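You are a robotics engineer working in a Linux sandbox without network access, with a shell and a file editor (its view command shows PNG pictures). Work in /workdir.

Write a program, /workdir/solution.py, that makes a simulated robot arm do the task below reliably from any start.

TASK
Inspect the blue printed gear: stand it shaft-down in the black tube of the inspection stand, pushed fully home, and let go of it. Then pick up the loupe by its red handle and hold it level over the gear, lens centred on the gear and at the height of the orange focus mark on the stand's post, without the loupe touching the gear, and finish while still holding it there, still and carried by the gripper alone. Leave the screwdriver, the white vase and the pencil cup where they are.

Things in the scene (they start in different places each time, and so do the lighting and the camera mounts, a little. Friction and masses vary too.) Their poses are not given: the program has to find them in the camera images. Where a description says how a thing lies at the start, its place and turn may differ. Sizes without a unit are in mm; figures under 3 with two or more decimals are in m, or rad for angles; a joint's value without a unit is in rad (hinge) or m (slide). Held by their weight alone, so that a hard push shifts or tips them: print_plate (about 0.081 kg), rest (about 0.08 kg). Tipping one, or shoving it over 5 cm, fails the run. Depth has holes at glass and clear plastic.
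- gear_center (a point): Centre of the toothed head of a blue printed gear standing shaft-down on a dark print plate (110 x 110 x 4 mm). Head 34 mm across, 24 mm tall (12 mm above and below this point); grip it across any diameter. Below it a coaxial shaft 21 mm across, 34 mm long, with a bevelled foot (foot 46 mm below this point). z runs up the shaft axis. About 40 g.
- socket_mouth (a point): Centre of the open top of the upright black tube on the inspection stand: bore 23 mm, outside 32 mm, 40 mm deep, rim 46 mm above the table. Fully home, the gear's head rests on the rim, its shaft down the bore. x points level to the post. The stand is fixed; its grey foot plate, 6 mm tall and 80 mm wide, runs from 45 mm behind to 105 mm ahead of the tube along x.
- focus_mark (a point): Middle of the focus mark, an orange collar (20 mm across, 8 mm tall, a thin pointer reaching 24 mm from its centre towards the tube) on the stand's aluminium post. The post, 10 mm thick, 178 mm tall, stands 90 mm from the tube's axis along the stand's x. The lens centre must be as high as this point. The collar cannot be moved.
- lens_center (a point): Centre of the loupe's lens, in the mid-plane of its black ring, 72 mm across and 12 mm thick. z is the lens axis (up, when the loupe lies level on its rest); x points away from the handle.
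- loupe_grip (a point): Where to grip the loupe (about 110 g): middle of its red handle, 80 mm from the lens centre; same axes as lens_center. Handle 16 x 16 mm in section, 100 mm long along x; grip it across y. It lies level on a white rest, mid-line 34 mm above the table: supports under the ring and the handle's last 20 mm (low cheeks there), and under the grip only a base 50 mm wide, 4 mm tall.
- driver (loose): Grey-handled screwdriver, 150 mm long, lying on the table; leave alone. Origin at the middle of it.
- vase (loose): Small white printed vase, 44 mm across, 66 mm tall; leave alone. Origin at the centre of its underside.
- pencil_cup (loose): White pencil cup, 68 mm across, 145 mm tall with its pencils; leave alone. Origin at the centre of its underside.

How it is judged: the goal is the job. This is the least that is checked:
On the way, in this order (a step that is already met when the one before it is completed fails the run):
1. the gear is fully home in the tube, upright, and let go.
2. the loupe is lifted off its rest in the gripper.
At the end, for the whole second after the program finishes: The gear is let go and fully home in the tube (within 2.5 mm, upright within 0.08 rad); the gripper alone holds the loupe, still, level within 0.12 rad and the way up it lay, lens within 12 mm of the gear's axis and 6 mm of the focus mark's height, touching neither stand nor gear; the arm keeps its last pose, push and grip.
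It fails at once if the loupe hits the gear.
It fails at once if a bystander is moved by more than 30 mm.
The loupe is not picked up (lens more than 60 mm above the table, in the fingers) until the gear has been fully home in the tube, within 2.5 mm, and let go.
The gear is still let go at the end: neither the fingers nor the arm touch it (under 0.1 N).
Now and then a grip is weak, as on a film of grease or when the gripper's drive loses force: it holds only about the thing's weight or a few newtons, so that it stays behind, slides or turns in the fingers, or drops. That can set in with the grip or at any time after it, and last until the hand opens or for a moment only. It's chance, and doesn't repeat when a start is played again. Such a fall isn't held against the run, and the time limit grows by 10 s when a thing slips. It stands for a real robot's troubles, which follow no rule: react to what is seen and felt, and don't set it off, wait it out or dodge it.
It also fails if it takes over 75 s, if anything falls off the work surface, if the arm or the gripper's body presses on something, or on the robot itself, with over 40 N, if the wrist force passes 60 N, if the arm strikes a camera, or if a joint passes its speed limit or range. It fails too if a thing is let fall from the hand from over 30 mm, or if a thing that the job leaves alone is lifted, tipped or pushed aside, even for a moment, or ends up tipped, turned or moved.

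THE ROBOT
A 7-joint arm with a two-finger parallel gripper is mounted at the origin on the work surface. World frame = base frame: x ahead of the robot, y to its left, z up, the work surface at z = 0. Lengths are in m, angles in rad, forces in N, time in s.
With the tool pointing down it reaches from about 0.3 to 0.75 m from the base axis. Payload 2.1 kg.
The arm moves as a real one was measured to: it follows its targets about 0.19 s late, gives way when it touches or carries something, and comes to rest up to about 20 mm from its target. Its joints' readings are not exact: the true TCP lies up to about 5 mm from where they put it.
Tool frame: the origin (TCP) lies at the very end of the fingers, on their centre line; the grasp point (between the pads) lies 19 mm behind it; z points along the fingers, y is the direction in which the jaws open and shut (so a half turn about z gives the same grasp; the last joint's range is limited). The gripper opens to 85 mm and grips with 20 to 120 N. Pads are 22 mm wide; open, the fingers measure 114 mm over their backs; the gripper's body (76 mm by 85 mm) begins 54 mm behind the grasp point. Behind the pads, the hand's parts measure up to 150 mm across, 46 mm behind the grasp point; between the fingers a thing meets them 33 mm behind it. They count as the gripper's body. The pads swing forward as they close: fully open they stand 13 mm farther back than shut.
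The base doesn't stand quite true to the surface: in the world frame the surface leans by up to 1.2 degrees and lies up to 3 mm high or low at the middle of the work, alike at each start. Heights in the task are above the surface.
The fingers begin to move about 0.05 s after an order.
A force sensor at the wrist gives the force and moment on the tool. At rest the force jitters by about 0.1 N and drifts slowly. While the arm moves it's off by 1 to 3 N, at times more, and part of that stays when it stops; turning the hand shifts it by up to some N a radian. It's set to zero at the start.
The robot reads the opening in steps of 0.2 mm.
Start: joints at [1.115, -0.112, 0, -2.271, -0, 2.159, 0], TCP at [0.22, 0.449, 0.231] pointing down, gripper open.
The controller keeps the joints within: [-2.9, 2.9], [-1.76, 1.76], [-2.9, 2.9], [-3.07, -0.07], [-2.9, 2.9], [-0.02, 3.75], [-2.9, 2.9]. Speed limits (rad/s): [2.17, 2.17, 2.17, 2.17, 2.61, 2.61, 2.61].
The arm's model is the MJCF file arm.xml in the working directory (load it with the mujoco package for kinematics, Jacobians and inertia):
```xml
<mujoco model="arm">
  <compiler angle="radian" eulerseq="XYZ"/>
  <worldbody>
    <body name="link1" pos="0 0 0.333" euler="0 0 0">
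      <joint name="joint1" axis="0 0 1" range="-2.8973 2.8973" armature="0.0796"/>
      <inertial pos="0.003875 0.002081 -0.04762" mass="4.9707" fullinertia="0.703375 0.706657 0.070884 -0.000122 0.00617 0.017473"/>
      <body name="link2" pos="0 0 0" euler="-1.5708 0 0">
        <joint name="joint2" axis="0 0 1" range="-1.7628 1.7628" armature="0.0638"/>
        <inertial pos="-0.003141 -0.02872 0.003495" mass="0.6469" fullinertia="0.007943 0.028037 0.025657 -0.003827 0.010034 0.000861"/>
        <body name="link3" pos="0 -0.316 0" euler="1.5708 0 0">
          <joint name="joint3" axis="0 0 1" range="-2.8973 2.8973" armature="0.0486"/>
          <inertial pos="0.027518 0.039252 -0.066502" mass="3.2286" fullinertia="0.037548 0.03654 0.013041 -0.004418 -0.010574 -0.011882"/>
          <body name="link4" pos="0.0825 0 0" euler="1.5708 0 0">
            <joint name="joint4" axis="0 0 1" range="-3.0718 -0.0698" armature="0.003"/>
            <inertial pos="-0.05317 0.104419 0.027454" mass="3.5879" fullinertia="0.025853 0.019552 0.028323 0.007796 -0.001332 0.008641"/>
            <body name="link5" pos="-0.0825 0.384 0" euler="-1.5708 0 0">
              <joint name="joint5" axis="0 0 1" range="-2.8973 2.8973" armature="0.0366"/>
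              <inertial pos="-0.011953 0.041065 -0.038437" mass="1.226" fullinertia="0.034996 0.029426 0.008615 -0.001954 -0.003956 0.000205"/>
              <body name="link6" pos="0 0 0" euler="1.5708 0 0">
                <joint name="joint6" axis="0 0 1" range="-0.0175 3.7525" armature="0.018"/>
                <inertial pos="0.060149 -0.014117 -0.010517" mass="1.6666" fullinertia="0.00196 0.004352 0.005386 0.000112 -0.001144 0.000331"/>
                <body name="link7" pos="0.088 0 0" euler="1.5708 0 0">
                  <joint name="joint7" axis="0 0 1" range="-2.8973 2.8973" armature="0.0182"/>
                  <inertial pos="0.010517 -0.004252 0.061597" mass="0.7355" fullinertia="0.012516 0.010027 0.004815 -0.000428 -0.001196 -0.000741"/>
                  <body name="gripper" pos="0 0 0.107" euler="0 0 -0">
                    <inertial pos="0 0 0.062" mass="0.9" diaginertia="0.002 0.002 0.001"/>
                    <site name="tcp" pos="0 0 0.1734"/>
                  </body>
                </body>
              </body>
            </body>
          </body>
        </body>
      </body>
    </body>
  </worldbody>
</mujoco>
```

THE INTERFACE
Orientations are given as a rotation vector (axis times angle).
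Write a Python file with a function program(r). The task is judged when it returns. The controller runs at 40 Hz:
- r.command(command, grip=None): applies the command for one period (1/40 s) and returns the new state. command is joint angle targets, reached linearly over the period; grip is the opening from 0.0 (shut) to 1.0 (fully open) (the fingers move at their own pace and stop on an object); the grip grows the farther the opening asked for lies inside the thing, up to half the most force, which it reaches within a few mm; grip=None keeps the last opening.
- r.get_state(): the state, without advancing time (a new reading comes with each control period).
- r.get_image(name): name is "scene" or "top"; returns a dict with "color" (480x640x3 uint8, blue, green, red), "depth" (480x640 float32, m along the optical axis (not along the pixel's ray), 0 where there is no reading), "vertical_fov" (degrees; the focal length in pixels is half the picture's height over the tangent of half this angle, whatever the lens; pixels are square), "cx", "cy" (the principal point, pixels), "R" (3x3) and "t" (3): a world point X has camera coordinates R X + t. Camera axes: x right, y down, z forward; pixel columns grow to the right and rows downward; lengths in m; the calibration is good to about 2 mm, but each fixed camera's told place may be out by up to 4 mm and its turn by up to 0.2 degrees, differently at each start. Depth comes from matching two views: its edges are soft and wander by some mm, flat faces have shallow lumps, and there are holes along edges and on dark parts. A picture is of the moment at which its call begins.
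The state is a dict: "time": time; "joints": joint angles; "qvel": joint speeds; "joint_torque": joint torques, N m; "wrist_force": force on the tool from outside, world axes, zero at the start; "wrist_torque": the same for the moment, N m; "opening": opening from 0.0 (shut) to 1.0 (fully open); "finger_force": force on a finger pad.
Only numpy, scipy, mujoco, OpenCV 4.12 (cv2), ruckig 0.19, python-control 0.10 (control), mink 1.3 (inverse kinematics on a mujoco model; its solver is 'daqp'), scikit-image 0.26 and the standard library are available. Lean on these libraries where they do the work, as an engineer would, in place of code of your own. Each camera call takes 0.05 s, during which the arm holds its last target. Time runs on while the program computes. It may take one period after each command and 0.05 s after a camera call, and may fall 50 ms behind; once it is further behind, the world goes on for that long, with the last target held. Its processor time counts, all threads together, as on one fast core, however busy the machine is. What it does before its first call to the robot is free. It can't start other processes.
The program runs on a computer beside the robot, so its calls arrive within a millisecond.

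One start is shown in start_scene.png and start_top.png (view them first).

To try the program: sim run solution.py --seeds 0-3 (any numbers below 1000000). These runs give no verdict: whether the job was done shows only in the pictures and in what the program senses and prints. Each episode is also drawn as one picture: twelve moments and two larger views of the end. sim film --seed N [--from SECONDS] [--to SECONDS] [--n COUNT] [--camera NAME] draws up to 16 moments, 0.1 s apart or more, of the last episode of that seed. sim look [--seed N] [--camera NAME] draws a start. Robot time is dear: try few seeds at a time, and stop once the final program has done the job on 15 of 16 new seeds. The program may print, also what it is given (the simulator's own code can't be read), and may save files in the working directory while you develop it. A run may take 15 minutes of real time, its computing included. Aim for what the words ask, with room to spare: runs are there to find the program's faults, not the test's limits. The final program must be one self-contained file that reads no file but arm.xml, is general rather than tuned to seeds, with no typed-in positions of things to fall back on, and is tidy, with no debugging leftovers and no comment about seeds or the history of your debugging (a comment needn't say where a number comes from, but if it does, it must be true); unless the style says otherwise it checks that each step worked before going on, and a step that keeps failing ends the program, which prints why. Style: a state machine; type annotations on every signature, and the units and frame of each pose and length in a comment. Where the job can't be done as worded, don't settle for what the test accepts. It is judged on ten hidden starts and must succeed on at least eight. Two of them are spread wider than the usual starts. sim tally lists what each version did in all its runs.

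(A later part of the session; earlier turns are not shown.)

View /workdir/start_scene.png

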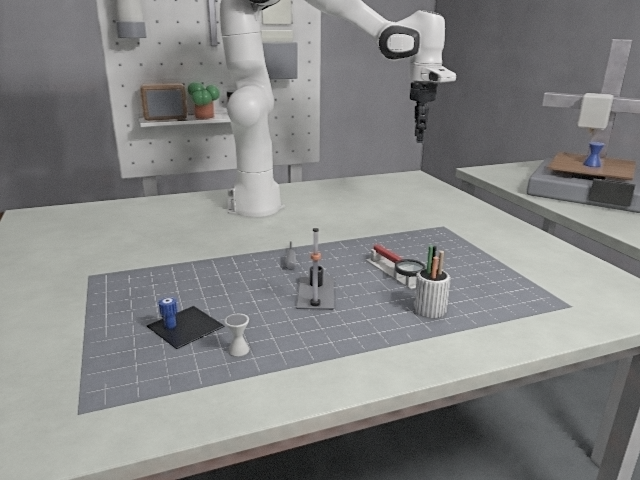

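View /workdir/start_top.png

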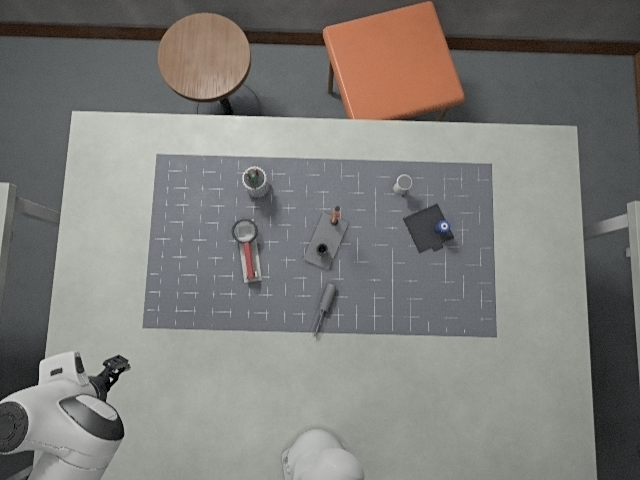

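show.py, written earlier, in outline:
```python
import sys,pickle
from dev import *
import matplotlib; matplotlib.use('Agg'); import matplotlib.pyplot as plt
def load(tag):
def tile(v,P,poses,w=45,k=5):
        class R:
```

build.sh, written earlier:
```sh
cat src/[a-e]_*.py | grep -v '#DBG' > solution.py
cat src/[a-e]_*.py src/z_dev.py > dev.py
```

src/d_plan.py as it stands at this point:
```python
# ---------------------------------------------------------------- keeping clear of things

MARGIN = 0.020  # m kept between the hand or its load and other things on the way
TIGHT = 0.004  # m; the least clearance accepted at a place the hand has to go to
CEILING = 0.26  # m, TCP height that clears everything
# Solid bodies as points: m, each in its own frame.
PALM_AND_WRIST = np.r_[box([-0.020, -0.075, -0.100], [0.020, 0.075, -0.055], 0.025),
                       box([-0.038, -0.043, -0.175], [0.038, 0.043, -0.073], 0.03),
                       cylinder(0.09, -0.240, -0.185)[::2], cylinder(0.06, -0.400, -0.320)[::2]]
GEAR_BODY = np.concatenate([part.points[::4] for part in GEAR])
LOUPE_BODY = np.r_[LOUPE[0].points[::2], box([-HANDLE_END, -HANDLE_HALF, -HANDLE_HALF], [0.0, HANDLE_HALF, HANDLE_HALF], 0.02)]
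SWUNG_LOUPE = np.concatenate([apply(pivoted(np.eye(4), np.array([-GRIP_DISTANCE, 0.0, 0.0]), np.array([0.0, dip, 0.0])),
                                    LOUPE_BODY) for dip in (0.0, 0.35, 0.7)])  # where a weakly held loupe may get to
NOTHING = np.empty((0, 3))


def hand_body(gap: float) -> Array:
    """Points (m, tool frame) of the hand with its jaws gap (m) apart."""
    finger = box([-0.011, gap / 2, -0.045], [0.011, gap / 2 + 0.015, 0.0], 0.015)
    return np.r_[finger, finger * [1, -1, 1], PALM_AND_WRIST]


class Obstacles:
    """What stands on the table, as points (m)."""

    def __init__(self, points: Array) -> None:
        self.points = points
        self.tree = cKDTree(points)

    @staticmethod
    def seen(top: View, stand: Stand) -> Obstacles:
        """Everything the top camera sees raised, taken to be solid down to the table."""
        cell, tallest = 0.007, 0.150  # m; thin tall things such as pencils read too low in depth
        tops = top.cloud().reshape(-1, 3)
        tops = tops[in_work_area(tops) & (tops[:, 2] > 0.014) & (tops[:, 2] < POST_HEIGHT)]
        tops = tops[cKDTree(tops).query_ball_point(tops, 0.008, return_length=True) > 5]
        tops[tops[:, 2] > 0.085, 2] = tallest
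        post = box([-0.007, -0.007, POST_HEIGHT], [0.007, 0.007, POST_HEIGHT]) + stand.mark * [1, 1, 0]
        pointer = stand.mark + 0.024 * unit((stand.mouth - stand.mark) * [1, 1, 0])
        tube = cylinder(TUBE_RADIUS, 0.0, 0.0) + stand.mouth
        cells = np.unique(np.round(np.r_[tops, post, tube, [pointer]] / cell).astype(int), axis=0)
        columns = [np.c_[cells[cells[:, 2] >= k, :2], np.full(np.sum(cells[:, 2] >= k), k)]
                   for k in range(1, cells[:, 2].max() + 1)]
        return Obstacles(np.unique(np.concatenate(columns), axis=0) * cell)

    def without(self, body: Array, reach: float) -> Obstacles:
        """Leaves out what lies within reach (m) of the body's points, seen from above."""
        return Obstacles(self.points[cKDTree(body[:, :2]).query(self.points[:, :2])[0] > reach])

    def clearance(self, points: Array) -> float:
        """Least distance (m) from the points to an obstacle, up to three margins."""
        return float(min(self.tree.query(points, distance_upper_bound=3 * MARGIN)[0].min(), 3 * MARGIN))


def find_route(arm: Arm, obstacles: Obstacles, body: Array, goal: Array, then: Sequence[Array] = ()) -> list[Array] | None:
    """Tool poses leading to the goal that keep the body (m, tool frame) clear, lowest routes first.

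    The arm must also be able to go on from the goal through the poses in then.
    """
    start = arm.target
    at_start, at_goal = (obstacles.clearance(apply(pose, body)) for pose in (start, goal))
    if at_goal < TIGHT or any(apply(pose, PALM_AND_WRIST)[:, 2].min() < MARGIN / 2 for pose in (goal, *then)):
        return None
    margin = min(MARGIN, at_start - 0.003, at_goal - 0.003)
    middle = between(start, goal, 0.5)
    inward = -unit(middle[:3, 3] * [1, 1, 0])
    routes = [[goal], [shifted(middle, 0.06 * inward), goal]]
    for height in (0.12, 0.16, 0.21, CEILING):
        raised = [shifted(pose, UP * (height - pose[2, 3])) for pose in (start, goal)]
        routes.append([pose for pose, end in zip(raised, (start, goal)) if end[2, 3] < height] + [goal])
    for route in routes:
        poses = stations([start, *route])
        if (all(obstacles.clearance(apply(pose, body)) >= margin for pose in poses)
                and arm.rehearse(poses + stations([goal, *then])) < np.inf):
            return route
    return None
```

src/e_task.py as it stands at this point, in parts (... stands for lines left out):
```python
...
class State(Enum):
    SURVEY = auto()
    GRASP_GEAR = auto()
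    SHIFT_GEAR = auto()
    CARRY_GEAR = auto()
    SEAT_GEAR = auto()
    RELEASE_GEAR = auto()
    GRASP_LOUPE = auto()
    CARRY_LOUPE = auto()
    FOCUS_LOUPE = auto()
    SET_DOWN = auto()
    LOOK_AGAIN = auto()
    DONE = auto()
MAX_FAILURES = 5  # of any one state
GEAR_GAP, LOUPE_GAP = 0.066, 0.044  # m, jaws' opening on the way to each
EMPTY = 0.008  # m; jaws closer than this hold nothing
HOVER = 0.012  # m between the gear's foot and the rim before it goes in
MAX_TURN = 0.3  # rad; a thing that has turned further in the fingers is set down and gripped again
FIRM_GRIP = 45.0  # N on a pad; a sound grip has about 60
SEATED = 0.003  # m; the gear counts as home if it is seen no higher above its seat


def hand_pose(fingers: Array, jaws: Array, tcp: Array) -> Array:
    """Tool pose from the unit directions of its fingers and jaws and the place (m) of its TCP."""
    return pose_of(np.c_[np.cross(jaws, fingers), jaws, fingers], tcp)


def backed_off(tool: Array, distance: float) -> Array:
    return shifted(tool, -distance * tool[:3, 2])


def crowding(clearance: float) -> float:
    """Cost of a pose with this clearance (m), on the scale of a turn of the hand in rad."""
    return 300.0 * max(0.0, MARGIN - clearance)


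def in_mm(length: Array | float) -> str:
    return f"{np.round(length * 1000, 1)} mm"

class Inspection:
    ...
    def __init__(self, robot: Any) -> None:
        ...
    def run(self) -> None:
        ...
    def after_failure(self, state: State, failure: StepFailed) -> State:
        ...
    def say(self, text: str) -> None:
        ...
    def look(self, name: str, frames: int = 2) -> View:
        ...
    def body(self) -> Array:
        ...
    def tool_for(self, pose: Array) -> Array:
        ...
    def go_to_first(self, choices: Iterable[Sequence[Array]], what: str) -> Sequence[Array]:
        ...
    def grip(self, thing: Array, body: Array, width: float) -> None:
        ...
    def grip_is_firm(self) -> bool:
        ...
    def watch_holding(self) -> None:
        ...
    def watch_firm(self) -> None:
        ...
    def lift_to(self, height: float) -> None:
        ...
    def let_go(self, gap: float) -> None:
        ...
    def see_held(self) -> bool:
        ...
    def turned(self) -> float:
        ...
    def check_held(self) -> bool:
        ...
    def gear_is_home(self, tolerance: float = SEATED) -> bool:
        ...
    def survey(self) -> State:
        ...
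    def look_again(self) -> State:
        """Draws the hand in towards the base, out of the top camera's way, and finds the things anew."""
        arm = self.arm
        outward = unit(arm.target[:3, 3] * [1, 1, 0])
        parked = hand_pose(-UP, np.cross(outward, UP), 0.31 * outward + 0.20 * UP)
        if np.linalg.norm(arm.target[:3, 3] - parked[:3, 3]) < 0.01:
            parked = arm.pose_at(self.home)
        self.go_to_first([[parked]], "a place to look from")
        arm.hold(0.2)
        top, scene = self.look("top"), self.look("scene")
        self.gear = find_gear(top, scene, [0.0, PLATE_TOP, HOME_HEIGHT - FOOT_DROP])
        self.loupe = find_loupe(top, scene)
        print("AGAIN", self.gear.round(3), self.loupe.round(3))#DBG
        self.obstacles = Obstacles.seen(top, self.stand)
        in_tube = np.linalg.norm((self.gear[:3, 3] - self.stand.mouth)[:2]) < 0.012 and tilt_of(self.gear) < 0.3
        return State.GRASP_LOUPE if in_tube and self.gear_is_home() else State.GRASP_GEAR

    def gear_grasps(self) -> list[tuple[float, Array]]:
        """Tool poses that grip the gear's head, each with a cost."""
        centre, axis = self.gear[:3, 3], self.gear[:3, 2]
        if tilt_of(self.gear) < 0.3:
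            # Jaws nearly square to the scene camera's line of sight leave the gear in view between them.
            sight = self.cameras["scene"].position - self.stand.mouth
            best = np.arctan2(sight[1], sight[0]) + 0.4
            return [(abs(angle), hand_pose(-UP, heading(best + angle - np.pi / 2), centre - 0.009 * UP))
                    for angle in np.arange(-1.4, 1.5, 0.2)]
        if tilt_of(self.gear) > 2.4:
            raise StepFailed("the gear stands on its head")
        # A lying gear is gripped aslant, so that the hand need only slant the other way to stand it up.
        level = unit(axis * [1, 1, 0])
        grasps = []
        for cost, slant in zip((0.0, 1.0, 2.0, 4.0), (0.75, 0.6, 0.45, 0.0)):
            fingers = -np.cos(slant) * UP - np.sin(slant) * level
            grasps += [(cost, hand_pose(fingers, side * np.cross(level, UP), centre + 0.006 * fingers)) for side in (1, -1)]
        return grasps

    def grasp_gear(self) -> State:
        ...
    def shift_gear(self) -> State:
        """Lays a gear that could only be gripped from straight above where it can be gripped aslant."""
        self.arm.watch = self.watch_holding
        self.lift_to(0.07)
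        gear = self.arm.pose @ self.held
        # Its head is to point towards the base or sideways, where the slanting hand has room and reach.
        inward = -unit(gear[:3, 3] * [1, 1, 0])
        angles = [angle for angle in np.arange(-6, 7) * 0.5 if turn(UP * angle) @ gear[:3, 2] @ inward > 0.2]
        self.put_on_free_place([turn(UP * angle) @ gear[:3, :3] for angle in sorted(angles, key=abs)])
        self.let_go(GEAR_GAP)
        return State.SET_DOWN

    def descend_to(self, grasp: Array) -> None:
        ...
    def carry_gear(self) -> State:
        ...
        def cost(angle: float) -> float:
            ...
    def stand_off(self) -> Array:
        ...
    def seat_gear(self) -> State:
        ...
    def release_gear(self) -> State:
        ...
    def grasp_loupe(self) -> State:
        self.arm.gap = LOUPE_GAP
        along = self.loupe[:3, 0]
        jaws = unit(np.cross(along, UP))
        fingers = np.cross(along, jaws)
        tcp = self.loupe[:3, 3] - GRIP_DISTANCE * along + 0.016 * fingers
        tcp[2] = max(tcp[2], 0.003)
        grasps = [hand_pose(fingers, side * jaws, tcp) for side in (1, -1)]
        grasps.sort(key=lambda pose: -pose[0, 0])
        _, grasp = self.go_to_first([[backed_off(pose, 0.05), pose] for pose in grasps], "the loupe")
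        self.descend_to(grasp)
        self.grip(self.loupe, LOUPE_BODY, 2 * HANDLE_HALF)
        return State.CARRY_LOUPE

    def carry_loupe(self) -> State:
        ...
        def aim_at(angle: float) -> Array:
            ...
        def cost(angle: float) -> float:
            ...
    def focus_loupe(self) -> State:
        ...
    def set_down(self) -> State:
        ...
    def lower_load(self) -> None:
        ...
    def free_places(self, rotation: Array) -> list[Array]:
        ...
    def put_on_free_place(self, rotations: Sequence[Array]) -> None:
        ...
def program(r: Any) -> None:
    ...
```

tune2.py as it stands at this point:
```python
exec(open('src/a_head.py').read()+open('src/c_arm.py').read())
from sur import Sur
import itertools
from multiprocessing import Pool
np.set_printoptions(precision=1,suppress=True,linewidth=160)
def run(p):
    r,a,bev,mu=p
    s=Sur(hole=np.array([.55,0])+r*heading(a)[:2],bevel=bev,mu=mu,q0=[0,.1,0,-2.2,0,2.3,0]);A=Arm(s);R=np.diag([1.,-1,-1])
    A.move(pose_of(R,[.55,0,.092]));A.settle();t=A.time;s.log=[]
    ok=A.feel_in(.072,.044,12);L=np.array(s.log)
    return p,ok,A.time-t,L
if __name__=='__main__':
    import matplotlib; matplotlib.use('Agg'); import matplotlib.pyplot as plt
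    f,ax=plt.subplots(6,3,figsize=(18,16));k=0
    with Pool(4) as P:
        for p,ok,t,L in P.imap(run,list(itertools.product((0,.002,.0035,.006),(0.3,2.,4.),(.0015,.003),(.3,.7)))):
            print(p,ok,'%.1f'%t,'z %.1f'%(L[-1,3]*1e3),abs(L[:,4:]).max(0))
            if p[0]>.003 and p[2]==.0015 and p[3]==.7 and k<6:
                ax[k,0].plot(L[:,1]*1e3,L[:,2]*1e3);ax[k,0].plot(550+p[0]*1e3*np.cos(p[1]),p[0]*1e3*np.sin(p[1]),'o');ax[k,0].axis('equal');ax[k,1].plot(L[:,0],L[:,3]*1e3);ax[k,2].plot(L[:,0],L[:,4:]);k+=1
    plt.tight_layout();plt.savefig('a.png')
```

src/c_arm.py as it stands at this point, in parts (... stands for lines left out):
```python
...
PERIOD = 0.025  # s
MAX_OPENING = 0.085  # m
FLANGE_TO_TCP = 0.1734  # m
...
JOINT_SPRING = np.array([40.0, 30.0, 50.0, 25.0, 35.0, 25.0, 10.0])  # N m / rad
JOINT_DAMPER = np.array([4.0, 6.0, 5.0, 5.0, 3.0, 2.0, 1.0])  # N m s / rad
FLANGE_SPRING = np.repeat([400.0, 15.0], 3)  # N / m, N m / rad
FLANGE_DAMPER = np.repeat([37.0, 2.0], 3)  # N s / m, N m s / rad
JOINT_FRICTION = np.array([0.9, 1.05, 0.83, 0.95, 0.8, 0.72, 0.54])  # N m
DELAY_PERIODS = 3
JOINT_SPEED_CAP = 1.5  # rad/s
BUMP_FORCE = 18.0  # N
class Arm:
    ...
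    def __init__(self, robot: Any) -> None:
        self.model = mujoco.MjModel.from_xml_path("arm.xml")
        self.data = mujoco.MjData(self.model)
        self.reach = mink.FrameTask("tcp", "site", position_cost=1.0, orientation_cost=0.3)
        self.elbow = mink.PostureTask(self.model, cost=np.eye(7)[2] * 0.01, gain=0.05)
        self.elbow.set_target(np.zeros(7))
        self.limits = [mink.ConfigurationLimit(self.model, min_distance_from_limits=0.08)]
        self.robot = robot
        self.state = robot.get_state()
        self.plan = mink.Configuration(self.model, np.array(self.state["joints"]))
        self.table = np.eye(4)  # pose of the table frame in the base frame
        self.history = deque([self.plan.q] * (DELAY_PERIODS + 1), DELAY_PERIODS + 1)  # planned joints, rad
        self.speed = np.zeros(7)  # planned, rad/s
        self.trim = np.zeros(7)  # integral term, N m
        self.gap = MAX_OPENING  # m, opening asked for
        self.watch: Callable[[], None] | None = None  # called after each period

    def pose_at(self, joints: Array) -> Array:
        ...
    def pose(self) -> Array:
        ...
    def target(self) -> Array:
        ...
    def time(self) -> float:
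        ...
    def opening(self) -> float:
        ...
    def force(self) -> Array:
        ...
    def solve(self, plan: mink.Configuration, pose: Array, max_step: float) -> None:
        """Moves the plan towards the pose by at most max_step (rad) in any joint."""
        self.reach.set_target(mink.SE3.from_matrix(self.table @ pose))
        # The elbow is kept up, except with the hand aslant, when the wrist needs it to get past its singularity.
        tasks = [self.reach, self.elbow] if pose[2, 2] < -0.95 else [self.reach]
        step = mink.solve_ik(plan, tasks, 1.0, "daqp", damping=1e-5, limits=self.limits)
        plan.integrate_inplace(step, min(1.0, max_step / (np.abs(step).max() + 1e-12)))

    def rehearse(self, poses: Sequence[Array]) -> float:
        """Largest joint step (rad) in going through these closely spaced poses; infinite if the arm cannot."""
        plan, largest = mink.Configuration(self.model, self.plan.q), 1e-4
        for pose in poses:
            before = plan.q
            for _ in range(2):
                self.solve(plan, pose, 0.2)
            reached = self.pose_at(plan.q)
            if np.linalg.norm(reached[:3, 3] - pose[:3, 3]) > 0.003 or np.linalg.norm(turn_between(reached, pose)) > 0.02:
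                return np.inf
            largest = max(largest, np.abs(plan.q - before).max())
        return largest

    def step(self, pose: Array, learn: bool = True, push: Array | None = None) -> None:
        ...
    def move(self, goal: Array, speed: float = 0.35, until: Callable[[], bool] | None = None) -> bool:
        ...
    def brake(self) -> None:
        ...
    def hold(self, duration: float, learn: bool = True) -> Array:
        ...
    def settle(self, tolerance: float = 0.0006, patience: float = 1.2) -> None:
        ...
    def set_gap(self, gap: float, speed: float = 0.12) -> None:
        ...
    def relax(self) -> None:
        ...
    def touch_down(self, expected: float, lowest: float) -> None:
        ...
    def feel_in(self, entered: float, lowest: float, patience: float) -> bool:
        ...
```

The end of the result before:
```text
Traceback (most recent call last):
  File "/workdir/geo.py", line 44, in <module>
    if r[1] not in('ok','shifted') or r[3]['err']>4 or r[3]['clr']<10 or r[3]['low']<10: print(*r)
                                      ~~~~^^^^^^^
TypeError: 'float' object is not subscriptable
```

```bash
cd /workdir; sed -i 's/r\[3\]\[/r[4][/g' geo.py; OMP_NUM_THREADS=1 python3 geo.py lie near loupe
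```

```text
(1, 'lie') GRASP_LOUPE there is no clear way to the loupe 21.4 0.4 {'err': 1, 'clr': 25, 'low': 39} [ 0.68 -0.28  0.02] [-1.  -0.1] [ 0.5  -0.34] [1.  0.2]
(6, 'lie') ok 27.8 0.5 {'err': 7, 'clr': 30, 'low': 39} [ 0.49 -0.1   0.02] [-1.  -0.2] [0.49 0.38] [1.  0.3]
(7, 'lie') GRASP_LOUPE there is no clear way to the loupe 15.8 0.3 {'err': 0, 'clr': 30, 'low': 39} [0.67 0.22 0.02] [-0.7 -0.7] [ 0.51 -0.38] [1.  0.2]
(8, 'lie') GRASP_GEAR there is no clear way to the gear 0.0 0.0 {'err': 0, 'clr': 1000, 'low': 1000} [ 0.7  -0.15  0.02] [-0.5  0.9] [0.56 0.27] [1.  0.2]
(11, 'lie') SEAT_GEAR the arm cannot reach that far 9.4 0.1 {'err': 0, 'clr': 21, 'low': 39} [0.43 0.34 0.02] [1.  0.2] [ 0.53 -0.18] [1.  0.1]
(25, 'lie') CARRY_GEAR the arm cannot reach that far 8.8 0.2 {'err': 0, 'clr': 30, 'low': 39} [ 0.38 -0.23  0.02] [0.5 0.8] [ 0.5  -0.34] [1.  0.2]
(26, 'lie') ok 25.6 0.6 {'err': 5, 'clr': 19, 'low': 46} [ 0.46 -0.35  0.02] [-1.   0.1] [ 0.61 -0.26] [ 1.  -0.1]
(30, 'lie') ok 18.2 0.3 {'err': 5, 'clr': 30, 'low': 39} [ 0.52 -0.33  0.02] [0.1 1. ] [0.49 0.38] [1.  0.3]
(31, 'lie') CARRY_GEAR the arm cannot reach that far 8.9 0.2 {'err': 0, 'clr': 25, 'low': 39} [0.4  0.14 0.02] [ 0.8 -0.6] [ 0.51 -0.38] [1.  0.2]
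(1, 'near') GRASP_GEAR there is no clear way to the gear 0.0 0.0 {'err': 0, 'clr': 1000, 'low': 1000} [0.58 0.   0.02] [-1.  -0.1] [ 0.5  -0.34] [1.  0.2]
(6, 'near') GRASP_LOUPE there is no clear way to the loupe 13.6 0.4 {'err': 0, 'clr': 16, 'low': 39} [0.55 0.21 0.02] [-1.  -0.2] [0.49 0.38] [1.  0.3]
(9, 'near') GRASP_GEAR there is no clear way to the gear 0.0 0.0 {'err': 0, 'clr': 1000, 'low': 1000} [0.55 0.07 0.02] [ 0.7 -0.7] [ 0.5  -0.34] [1.  0.2]
(14, 'near') GRASP_GEAR there is no clear way to the gear 0.0 0.0 {'err': 0, 'clr': 1000, 'low': 1000} [0.63 0.15 0.02] [ 0.5 -0.9] [0.49 0.38] [1.  0.3]
(21, 'near') GRASP_GEAR there is no clear way to the gear 0.0 0.0 {'err': 0, 'clr': 1000, 'low': 1000} [0.67 0.1  0.02] [ 1.  -0.1] [0.51 0.17] [1. 0.]
(10, 'loupe') ok 14.3 0.2 {'err': 0, 'clr': 6, 'low': 58} [0.45 0.26 0.05] [0. 0.] [ 0.64 -0.13] [ 1.  -0.3]
(14, 'loupe') GRASP_LOUPE there is no clear way to the loupe 7.9 0.1 {'err': 0, 'clr': 30, 'low': 92} [0.5  0.16 0.05] [0. 0.] [0.59 0.04] [ 0.6 -0.8]
Counter({('loupe', 'ok'): 31, ('lie', 'ok'): 20, ('near', 'shifted'): 14, ('near', 'ok'): 13, ('lie', 'shifted'): 6, ('near', 'GRASP_GEAR there is no clear way to the gear'): 4, ('lie', 'GRASP_LOUPE there is no clear way to the loupe'): 2, ('lie', 'CARRY_GEAR the arm cannot reach that far'): 2, ('lie', 'GRASP_GEAR there is no clear way to the gear'): 1, ('lie', 'SEAT_GEAR the arm cannot reach that far'): 1, ('near', 'GRASP_LOUPE there is no clear way to the loupe'): 1, ('loupe', 'GRASP_LOUPE there is no clear way to the loupe'): 1})
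```

```bash
cd /workdir; python3 - <<'E'
def sub(s,a,b):
    assert a in s,a
    return s.replace(a,b)
p=open('src/d_plan.py').read()
p=sub(p,"arm.rehearse(poses + stations([goal, *then])) < np.inf","arm.rehearse(poses + stations([goal, *then]), 0.15) < 0.28")
p=sub(p,'''    for route in routes:
''','''    untwisted = ready_pose(middle[:3, 3], 0.45, CEILING)
    routes.append([raised[0], untwisted, raised[1], goal])
    for route in routes:
''')
p=sub(p,"def find_route",'''def hand_pose(fingers: Array, jaws: Array, tcp: Array) -> Array:
    """Tool pose from the unit directions of its fingers and jaws and the place (m) of its TCP."""
    return pose_of(np.c_[np.cross(jaws, fingers), jaws, fingers], tcp)


def ready_pose(towards: Array, radius: float, height: float) -> Array:
    """Tool pose, pointing down with the last joint centred, at radius (m) from the base towards a point (m)."""
    outward = unit(towards * [1, 1, 0])
    return hand_pose(-UP, np.cross(outward, UP), radius * outward + height * UP)


def find_route''')
open('src/d_plan.py','w').write(p)
s=open('src/c_arm.py').read()
s=sub(s,'''poses: Sequence[Array]) -> float:
        """Largest joint step (rad) in going through these closely spaced poses; infinite if the arm cannot."""
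''','''poses: Sequence[Array], spare: float = 0.0) -> float:
        """Largest joint step (rad) in going through these closely spaced poses.

        Infinite if the arm cannot, or would end up with less than spare (rad) left in a joint's range.
        """
''')
s=sub(s,"        return largest\n","        return largest if np.abs(self.model.jnt_range.T - plan.q).min() > spare else np.inf\n")
open('src/c_arm.py','w').write(s)
s=open('src/e_task.py').read()
a=s.index("def hand_pose");b=s.index("def backed_off");s=s[:a]+s[b:]
s=sub(s,'''        outward = unit(arm.target[:3, 3] * [1, 1, 0])
        parked = hand_pose(-UP, np.cross(outward, UP), 0.31 * outward + 0.20 * UP)
''','''        parked = ready_pose(arm.target[:3, 3], 0.31, 0.20)
''')
s=sub(s,"zip((0.0, 1.0, 2.0, 4.0), (0.75, 0.6, 0.45, 0.0))","((0.0, 0.75), (1.0, 0.6), (2.0, 0.45), (4.0, 0.0), (5.0, -0.4), (6.0, -0.75))")
s=sub(s,"could only be gripped from straight above where it can be gripped aslant","could not be gripped from its head's side where it can be")
open('src/e_task.py','w').write(s)
E
sh build.sh; OMP_NUM_THREADS=1 python3 geo.py lie near loupe
```

```text
(6, 'lie') ok 22.9 0.6 {'err': 6, 'clr': 29, 'low': 46} [ 0.49 -0.1   0.02] [-1.  -0.2] [0.49 0.38] [1.  0.3]
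(8, 'lie') GRASP_GEAR there is no clear way to the gear 0.0 0.1 {'err': 0, 'clr': 1000, 'low': 1000} [ 0.7  -0.15  0.02] [-0.5  0.9] [0.56 0.27] [1.  0.2]
(10, 'lie') GRASP_LOUPE there is no clear way to the loupe 13.5 0.4 {'err': 0, 'clr': 30, 'low': 39} [0.45 0.26 0.02] [ 1.  -0.3] [ 0.61 -0.26] [ 1.  -0.1]
(22, 'lie') ok 26.2 0.7 {'err': 5, 'clr': 29, 'low': 46} [ 0.44 -0.33  0.02] [-0.7  0.7] [0.49 0.38] [1.  0.3]
(31, 'lie') CARRY_GEAR the arm cannot reach that far 8.9 0.2 {'err': 0, 'clr': 25, 'low': 39} [0.4  0.14 0.02] [ 0.8 -0.6] [ 0.51 -0.38] [1.  0.2]
(1, 'near') GRASP_GEAR there is no clear way to the gear 0.0 0.0 {'err': 0, 'clr': 1000, 'low': 1000} [0.58 0.   0.02] [-1.  -0.1] [ 0.5  -0.34] [1.  0.2]
(21, 'near') GRASP_GEAR there is no clear way to the gear 0.0 0.0 {'err': 0, 'clr': 1000, 'low': 1000} [0.67 0.1  0.02] [ 1.  -0.1] [0.51 0.17] [1. 0.]
(26, 'near') GRASP_LOUPE there is no clear way to the loupe 16.7 0.5 {'err': 0, 'clr': 19, 'low': 39} [ 0.63 -0.09  0.02] [-0.9 -0.3] [ 0.61 -0.26] [ 1.  -0.1]
(10, 'loupe') ok 14.3 0.2 {'err': 0, 'clr': 6, 'low': 58} [0.45 0.26 0.05] [0. 0.] [ 0.64 -0.13] [ 1.  -0.3]
(14, 'loupe') GRASP_LOUPE there is no clear way to the loupe 7.9 0.1 {'err': 0, 'clr': 30, 'low': 92} [0.5  0.16 0.05] [0. 0.] [0.59 0.04] [ 0.6 -0.8]
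Counter({('loupe', 'ok'): 31, ('lie', 'ok'): 23, ('near', 'shifted'): 16, ('near', 'ok'): 13, ('lie', 'shifted'): 6, ('near', 'GRASP_GEAR there is no clear way to the gear'): 2, ('lie', 'GRASP_GEAR there is no clear way to the gear'): 1, ('lie', 'GRASP_LOUPE there is no clear way to the loupe'): 1, ('lie', 'CARRY_GEAR the arm cannot reach that far'): 1, ('near', 'GRASP_LOUPE there is no clear way to the loupe'): 1, ('loupe', 'GRASP_LOUPE there is no clear way to the loupe'): 1})
```

```bash
cd /workdir; python3 - <<'E'
def sub(s,a,b):
    assert a in s,a
    return s.replace(a,b)
s=open('src/c_arm.py').read()
s=sub(s,"        self.data = mujoco.MjData(self.model)\n","        self.model.jnt_range[5, 1] = 3.1  # rad; at pi the wrist is singular\n        self.data = mujoco.MjData(self.model)\n")
s=sub(s,"when the wrist needs it to get past its singularity","when the wrist needs its help")
open('src/c_arm.py','w').write(s)
s=open('src/e_task.py').read()
a=s.index("        tcp = self.loupe[:3, 3] - GRIP");b=s.index('        _, grasp = self.go_to_first([[backed_off(pose, 0.05), pose] for pose in grasps], "the loupe")')
s=s[:a]+'''        others, hand = self.obstacles.without(apply(self.loupe, LOUPE_BODY), 0.025), hand_body(LOUPE_GAP)
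        rated = []
        for cost, distance in enumerate((GRIP_DISTANCE, 0.060, 0.098)):
            tcp = self.loupe[:3, 3] - distance * along + 0.016 * fingers
            tcp[2] = max(tcp[2], 0.003)
            for pose in (hand_pose(fingers, side * jaws, tcp) for side in (1, -1)):
                if others.clearance(apply(pose, PALM_AND_WRIST)) > 2 * TIGHT:
                    rated.append((2.0 * cost + crowding(others.clearance(apply(pose, hand))) - 0.1 * pose[0, 0], pose))
        grasps = [pose for _, pose in sorted(rated, key=lambda grasp: grasp[0])]
'''+s[b:]
open('src/e_task.py','w').write(s)
E
sh build.sh; OMP_NUM_THREADS=1 python3 geo.py lie near loupe | tail -12; sim run dev.py --seeds 10-17 > r1.txt 2>&1; grep -v -e GEARH -e RISE -e HELD -e FITS -e SCORE -e '_GEAR$' -e '_LOUPE$' -e SURVEY -e printed -e drawn r1.txt
```

```text
(8, 'lie') GRASP_GEAR there is no clear way to the gear 0.0 0.1 {'err': 0, 'clr': 1000, 'low': 1000} [ 0.7  -0.15  0.02] [-0.5  0.9] [0.56 0.27] [1.  0.2]
(11, 'lie') SEAT_GEAR there is no clear way to the tube 11.1 0.4 {'err': 0, 'clr': 21, 'low': 39} [0.43 0.34 0.02] [1.  0.2] [ 0.53 -0.18] [1.  0.1]
(1, 'near') GRASP_GEAR there is no clear way to the gear 0.0 0.0 {'err': 0, 'clr': 1000, 'low': 1000} [0.58 0.   0.02] [-1.  -0.1] [ 0.5  -0.34] [1.  0.2]
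(21, 'near') GRASP_GEAR there is no clear way to the gear 0.0 0.0 {'err': 0, 'clr': 1000, 'low': 1000} [0.67 0.1  0.02] [ 1.  -0.1] [0.51 0.17] [1. 0.]
(10, 'loupe') ok 14.3 0.2 {'err': 0, 'clr': 6, 'low': 58} [0.45 0.26 0.05] [0. 0.] [ 0.64 -0.13] [ 1.  -0.3]
(14, 'loupe') GRASP_LOUPE there is no clear way to the loupe 7.9 0.1 {'err': 0, 'clr': 30, 'low': 92} [0.5  0.16 0.05] [0. 0.] [0.59 0.04] [ 0.6 -0.8]
Counter({('loupe', 'ok'): 31, ('lie', 'ok'): 22, ('near', 'shifted'): 17, ('near', 'ok'): 13, ('lie', 'shifted'): 8, ('near', 'GRASP_GEAR there is no clear way to the gear'): 2, ('lie', 'GRASP_GEAR there is no clear way to the gear'): 1, ('lie', 'SEAT_GEAR there is no clear way to the tube'): 1, ('loupe', 'GRASP_LOUPE there is no clear way to the loupe'): 1})
seed 10: ran (21.52 s, 0.92 s of it while the program computed)
  peaks (forces smoothed over 0.04 s; joint_speed as a share of its limit): {'wrist_N': 4.58, 'joint_speed': 0.36}
    STAND [0.5716 0.0025 0.046 ] [ 0.656  -0.0285  0.1411] [0.5899 0.2607 0.05  ] [ 0.5594 -0.2889  0.034 ]
      4.9 s  the jaws stopped 32.0 mm apart, with 60 N
      7.5 s  it is seen [-0.1  2.  -1.9] mm from where expected, turned by 0.00 rad
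     11.8 s  the hand went 35.8 mm down with the gear, [-0.6  0.1] mm from where it was aimed
     11.8 s  the gear is seen -1.9 mm above its seat
     13.0 s  the gear is seen -1.1 mm above its seat
     16.6 s  the jaws stopped 14.9 mm apart, with 59 N
     17.8 s  it is seen [-0.4  1.3 -1.6] mm from where expected, turned by 0.02 rad
     19.4 s  it is seen [ 1.4 -4.6  0.9] mm from where expected, turned by 0.01 rad
     19.4 s  the lens is [ 1.  -5.5  0.8] mm from its place, 0.01 rad from level
     20.1 s  it is seen [-0.1  0.2  0.1] mm from where expected, turned by 0.01 rad
     20.1 s  the lens is [-0.4  0.1  0.1] mm from its place, 0.00 rad from level
     20.1 s  DONE: the gear is home and the loupe is held over it
    tag 1463_4731
seed 11: ran (23.14 s, 1.09 s of it while the program computed)
  peaks (forces smoothed over 0.04 s; joint_speed as a share of its limit): {'wrist_N': 7.8, 'joint_speed': 0.4}
    STAND [ 0.4213 -0.1156  0.046 ] [ 0.5012 -0.1553  0.1164] [0.5081 0.362  0.05  ] [ 0.4596 -0.378   0.0313]
      4.7 s  the jaws stopped 32.2 mm apart, with 60 N
      7.9 s  it is seen [ 0.   0.6 -2. ] mm from where expected, turned by 0.00 rad
     13.6 s  the hand went 37.3 mm down with the gear, [-2.1  1.6] mm from where it was aimed
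     13.6 s  the gear is seen -2.3 mm above its seat
     14.8 s  the gear is seen -2.6 mm above its seat
     18.1 s  the jaws stopped 15.0 mm apart, with 59 N
     19.0 s  CARRY_LOUPE failed: the grip lost its force
     19.4 s  it is seen [ 1.1  1.  -8.2] mm from where expected, turned by 0.10 rad
     20.9 s  it is seen [-4.  -4.1  0.3] mm from where expected, turned by 0.09 rad
     20.9 s  the lens is [-4.9 -4.5  0.8] mm from its place, 0.01 rad from level
     21.7 s  it is seen [0.8 0.9 0.1] mm from where expected, turned by 0.09 rad
     21.7 s  the lens is [0.1 0.7 0.6] mm from its place, 0.00 rad from level
     21.7 s  DONE: the gear is home and the loupe is held over it
    tag 3042_6861
seed 12: ran (21.35 s, 1.05 s of it while the program computed)
  peaks (forces smoothed over 0.04 s; joint_speed as a share of its limit): {'wrist_N': 6.81, 'joint_speed': 0.36}
    STAND [0.55  0.061 0.046] [0.6346 0.0306 0.1402] [0.438 0.285 0.05 ] [ 0.5638 -0.1987  0.034 ]
      4.9 s  the jaws stopped 32.2 mm apart, with 59 N
      7.1 s  it is seen [ 0.   3.  -0.8] mm from where expected, turned by 0.00 rad
     12.6 s  the hand went 35.0 mm down with the gear, [-0.1 -0.5] mm from where it was aimed
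     12.6 s  the gear is seen -1.0 mm above its seat
     13.8 s  the gear is seen 0.2 mm above its seat
     17.2 s  the jaws stopped 15.0 mm apart, with 59 N
     18.4 s  it is seen [-0.1  0.4 -0.3] mm from where expected, turned by 0.00 rad
     19.9 s  it is seen [ 0.4 -1.9  0. ] mm from where expected, turned by 0.00 rad
     19.9 s  the lens is [-0.2 -2.6 -0.2] mm from its place, 0.00 rad from level
     19.9 s  DONE: the gear is home and the loupe is held over it
    tag 0156_6932
seed 13: ran (21.52 s, 1.09 s of it while the program computed)
  peaks (forces smoothed over 0.04 s; joint_speed as a share of its limit): {'wrist_N': 5.88, 'joint_speed': 0.42}
    STAND [0.5344 0.046  0.046 ] [0.6212 0.0226 0.1391] [ 0.4784 -0.1499  0.05  ] [0.4684 0.274  0.034 ]
      5.8 s  the jaws stopped 31.7 mm apart, with 60 N
      7.9 s  it is seen [-0.   3.  -0.7] mm from where expected, turned by 0.00 rad
     12.0 s  the hand went 34.7 mm down with the gear, [-0.3 -0.7] mm from where it was aimed
     12.0 s  the gear is seen -2.7 mm above its seat
     13.3 s  the gear is seen -3.0 mm above its seat
     16.5 s  the jaws stopped 14.7 mm apart, with 58 N
     16.8 s  CARRY_LOUPE failed: the grip lost its force
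     18.1 s  it is seen [-0.1 -0.2 -7.3] mm from where expected, turned by 0.09 rad
     20.1 s  it is seen [-1.1  1.8  0.6] mm from where expected, turned by 0.08 rad
     20.1 s  the lens is [-1.8  1.4  0.6] mm from its place, 0.01 rad from level
     20.1 s  DONE: the gear is home and the loupe is held over it
    tag 2113_6450
seed 14: ran (21.33 s, 0.98 s of it while the program computed)
  peaks (forces smoothed over 0.04 s; joint_speed as a share of its limit): {'wrist_N': 6.02, 'joint_speed': 0.4}
    STAND [0.6281 0.0347 0.046 ] [0.7124 0.0662 0.1445] [0.4026 0.2241 0.05  ] [ 0.5939 -0.3184  0.034 ]
      4.9 s  the jaws stopped 32.2 mm apart, with 59 N
      7.6 s  it is seen [ 0.1  5.2 -0.8] mm from where expected, turned by 0.00 rad
     11.7 s  the hand went 34.0 mm down with the gear, [-0.6  0.6] mm from where it was aimed
     11.7 s  the gear is seen 0.3 mm above its seat
     12.9 s  the gear is seen 0.4 mm above its seat
     16.6 s  the jaws stopped 15.0 mm apart, with 59 N
     17.9 s  it is seen [-0.   0.4  0. ] mm from where expected, turned by 0.00 rad
     19.9 s  it is seen [-0.  -1.8  0.6] mm from where expected, turned by 0.01 rad
     19.9 s  the lens is [-0.5 -1.5  0.6] mm from its place, 0.01 rad from level
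     19.9 s  DONE: the gear is home and the loupe is held over it
    tag 0633_4756
seed 15: ran (21.35 s, 1.0 s of it while the program computed)
  peaks (forces smoothed over 0.04 s; joint_speed as a share of its limit): {'wrist_N': 4.83, 'joint_speed': 0.41}
    STAND [ 0.6059 -0.0041  0.046 ] [ 0.6869 -0.0435  0.1423] [ 0.4966 -0.1598  0.05  ] [0.6372 0.2738 0.034 ]
      5.8 s  the jaws stopped 32.2 mm apart, with 59 N
      7.9 s  it is seen [-0.   2.2 -0.3] mm from where expected, turned by 0.00 rad
     12.2 s  the hand went 34.3 mm down with the gear, [0.1 0.4] mm from where it was aimed
     12.2 s  the gear is seen -1.9 mm above its seat
     13.5 s  the gear is seen 0.1 mm above its seat
     16.9 s  the jaws stopped 14.9 mm apart, with 59 N
     18.1 s  it is seen [-0.1 -2.8 -0.7] mm from where expected, turned by 0.01 rad
     19.9 s  it is seen [ 0.1  2.1 -0.2] mm from where expected, turned by 0.01 rad
     19.9 s  the lens is [-0.3  2.3 -0.4] mm from its place, 0.00 rad from level
     19.9 s  DONE: the gear is home and the loupe is held over it
    tag 2047_5715
seed 16: ran (21.65 s, 1.07 s of it while the program computed)
  peaks (forces smoothed over 0.04 s; joint_speed as a share of its limit): {'wrist_N': 5.69, 'joint_speed': 0.45}
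    STAND [ 0.5384 -0.1089  0.046 ] [ 0.6269 -0.1242  0.1489] [ 0.4525 -0.2594  0.05  ] [0.5903 0.131  0.034 ]
      6.0 s  the jaws stopped 32.0 mm apart, with 60 N
      8.1 s  it is seen [-0.4  3.2 -0.8] mm from where expected, turned by 0.00 rad
     12.3 s  the hand went 34.6 mm down with the gear, [-0.1  0. ] mm from where it was aimed
     12.3 s  the gear is seen 0.3 mm above its seat
     13.6 s  the gear is seen 0.4 mm above its seat
     16.9 s  the jaws stopped 14.9 mm apart, with 59 N
     18.1 s  it is seen [ 0.1  0.2 -0.9] mm from where expected, turned by 0.01 rad
     20.2 s  it is seen [-0.5  0.9  0.4] mm from where expected, turned by 0.01 rad
     20.2 s  the lens is [-1.3  1.2  0.6] mm from its place, 0.00 rad from level
     20.2 s  DONE: the gear is home and the loupe is held over it
    tag 3646_7933
seed 17: ran (29.02 s, 1.62 s of it while the program computed)
  peaks (forces smoothed over 0.04 s; joint_speed as a share of its limit): {'wrist_N': 5.82, 'joint_speed': 0.53}
    STAND [ 0.5412 -0.1102  0.046 ] [ 0.6303 -0.1227  0.1314] [0.4526 0.3555 0.05  ] [ 0.5718 -0.2288  0.034 ]
      4.8 s  the jaws stopped 32.2 mm apart, with 59 N
      7.7 s  it is seen [-0.8  5.9 -2.2] mm from where expected, turned by 0.00 rad
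     11.8 s  the hand went 30.2 mm down with the gear, [-0.8  0.1] mm from where it was aimed
     11.8 s  the gear is seen -2.3 mm above its seat
     13.1 s  the gear is seen -0.5 mm above its seat
     16.2 s  the jaws stopped 15.0 mm apart, with 59 N
     16.3 s  CARRY_LOUPE failed: the grip lost its force
     16.5 s  SET_DOWN
     18.3 s  LOOK_AGAIN
    AGAIN [[ 1.     0.     0.     0.542]
     [ 0.     1.     0.    -0.112]
     [ 0.     0.     1.     0.058]
     [ 0.     0.     0.     1.   ]] [[ 0.9   -0.436  0.     0.573]
     [ 0.436  0.9    0.    -0.231]
     [-0.     0.     1.     0.034]
     [ 0.     0.     0.     1.   ]]
     20.0 s  the gear is seen -0.4 mm above its seat
     24.7 s  the jaws stopped 15.0 mm apart, with 59 N
     25.9 s  it is seen [ 0.3 -0.6 -0.5] mm from where expected, turned by 0.01 rad
     27.6 s  it is seen [ 0.4 -0.9  0.2] mm from where expected, turned by 0.00 rad
     27.6 s  the lens is [-0.4 -0.9  0.7] mm from its place, 0.00 rad from level
     27.6 s  DONE: the gear is home and the loupe is held over it
    tag 2282_5763
8 run
```

```bash
cd /workdir; cat > chk.py <<'E'
from show import *
import re
txt=open(sys.argv[1]).read();rows=[]
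for seed,tag in zip(re.findall(r'seed (\d+): ',txt),re.findall(r'tag (\S+)',txt)):
    d=load(tag);I=d['imgs'];sc=make_view([i[2] for i in I[4:8]],d['C']['scene']);top=make_view([i[2] for i in I[:4]],d['C']['top'])
    CAP=(Part(cylinder(.0062,-.004,0),'dark',.5),);cap=pose_of(np.eye(3),np.r_[d['mark'][:2],.178])
    a,s=refine([sc],CAP,cap,(UP,LEVEL_AXES[1]),reaches=(1.5,1.));b,s2=refine([top],CAP,cap,LEVEL_AXES,reaches=(1.5,1.))
    end=make_view([i[2] for i in I[-2:]],d['C']['scene']);L=d['looks'][-1][-1][0]
    print(seed,'cap scene',((a-cap)[:3,3]*1e3).round(1),round(s,2),'cap top',((b-cap)[:3,3]*1e3).round(1),round(s2,2))
    ideal=pose_of(L[:3,:3],np.r_[d['mouth'][:2],d['mark'][2]]);tube=pose_of(np.eye(3),d['mouth']*[1,1,0])
    T=[tile(top,TUBE,[tube],12,9),tile(sc,TUBE,[tube],18,6),tile(sc,COLLAR+(Part(cylinder(.0062,.174-d['mark'][2],.178-d['mark'][2]),'',1),),[pose_of(np.eye(3),d['mark'])],27,4),tile(end,(HEAD,HEAD_DOT),[pose_of(np.eye(3),d['mouth']+.012*UP)],18,6),tile(end,LOUPE,[ideal],54,2)]
    cv2.putText(T[0],seed,(5,20),0,.7,(0,0,255),2);rows.append(np.hstack(T))
if len(rows)>8: rows=[np.hstack(rows[i:i+2]) for i in range(0,len(rows)-1,2)]
cv2.imwrite('a.png',np.vstack(rows))
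E
python3 chk.py r1.txt
```

View /workdir/a.png

```text
10 cap scene [ 0.  -0.1 -2.4] 0.71 cap top [-0.4 -0.3  0. ] 0.74
11 cap scene [ 0.   0.9 -2.7] 0.85 cap top [ 0.6 -0.3  0. ] 0.76
12 cap scene [ 0.   2.2 -0.7] 0.79 cap top [0.5 1.3 0. ] 0.81
13 cap scene [ 0.   0.2 -0.1] 0.92 cap top [-0.6 -0.9  0. ] 0.72
14 cap scene [ 0.   1.8 -0.9] 0.42 cap top [0.8 0.3 0. ] 0.69
15 cap scene [ 0.   1.2 -1.3] 0.95 cap top [0.9 1.  0. ] 0.49
16 cap scene [ 0.   0.6 -0.4] 0.95 cap top [-0.9  2.7  0. ] 0.75
17 cap scene [ 0.  -0.8 -0.9] 0.92 cap top [ 0.8 -1.1  0. ] 0.7
```

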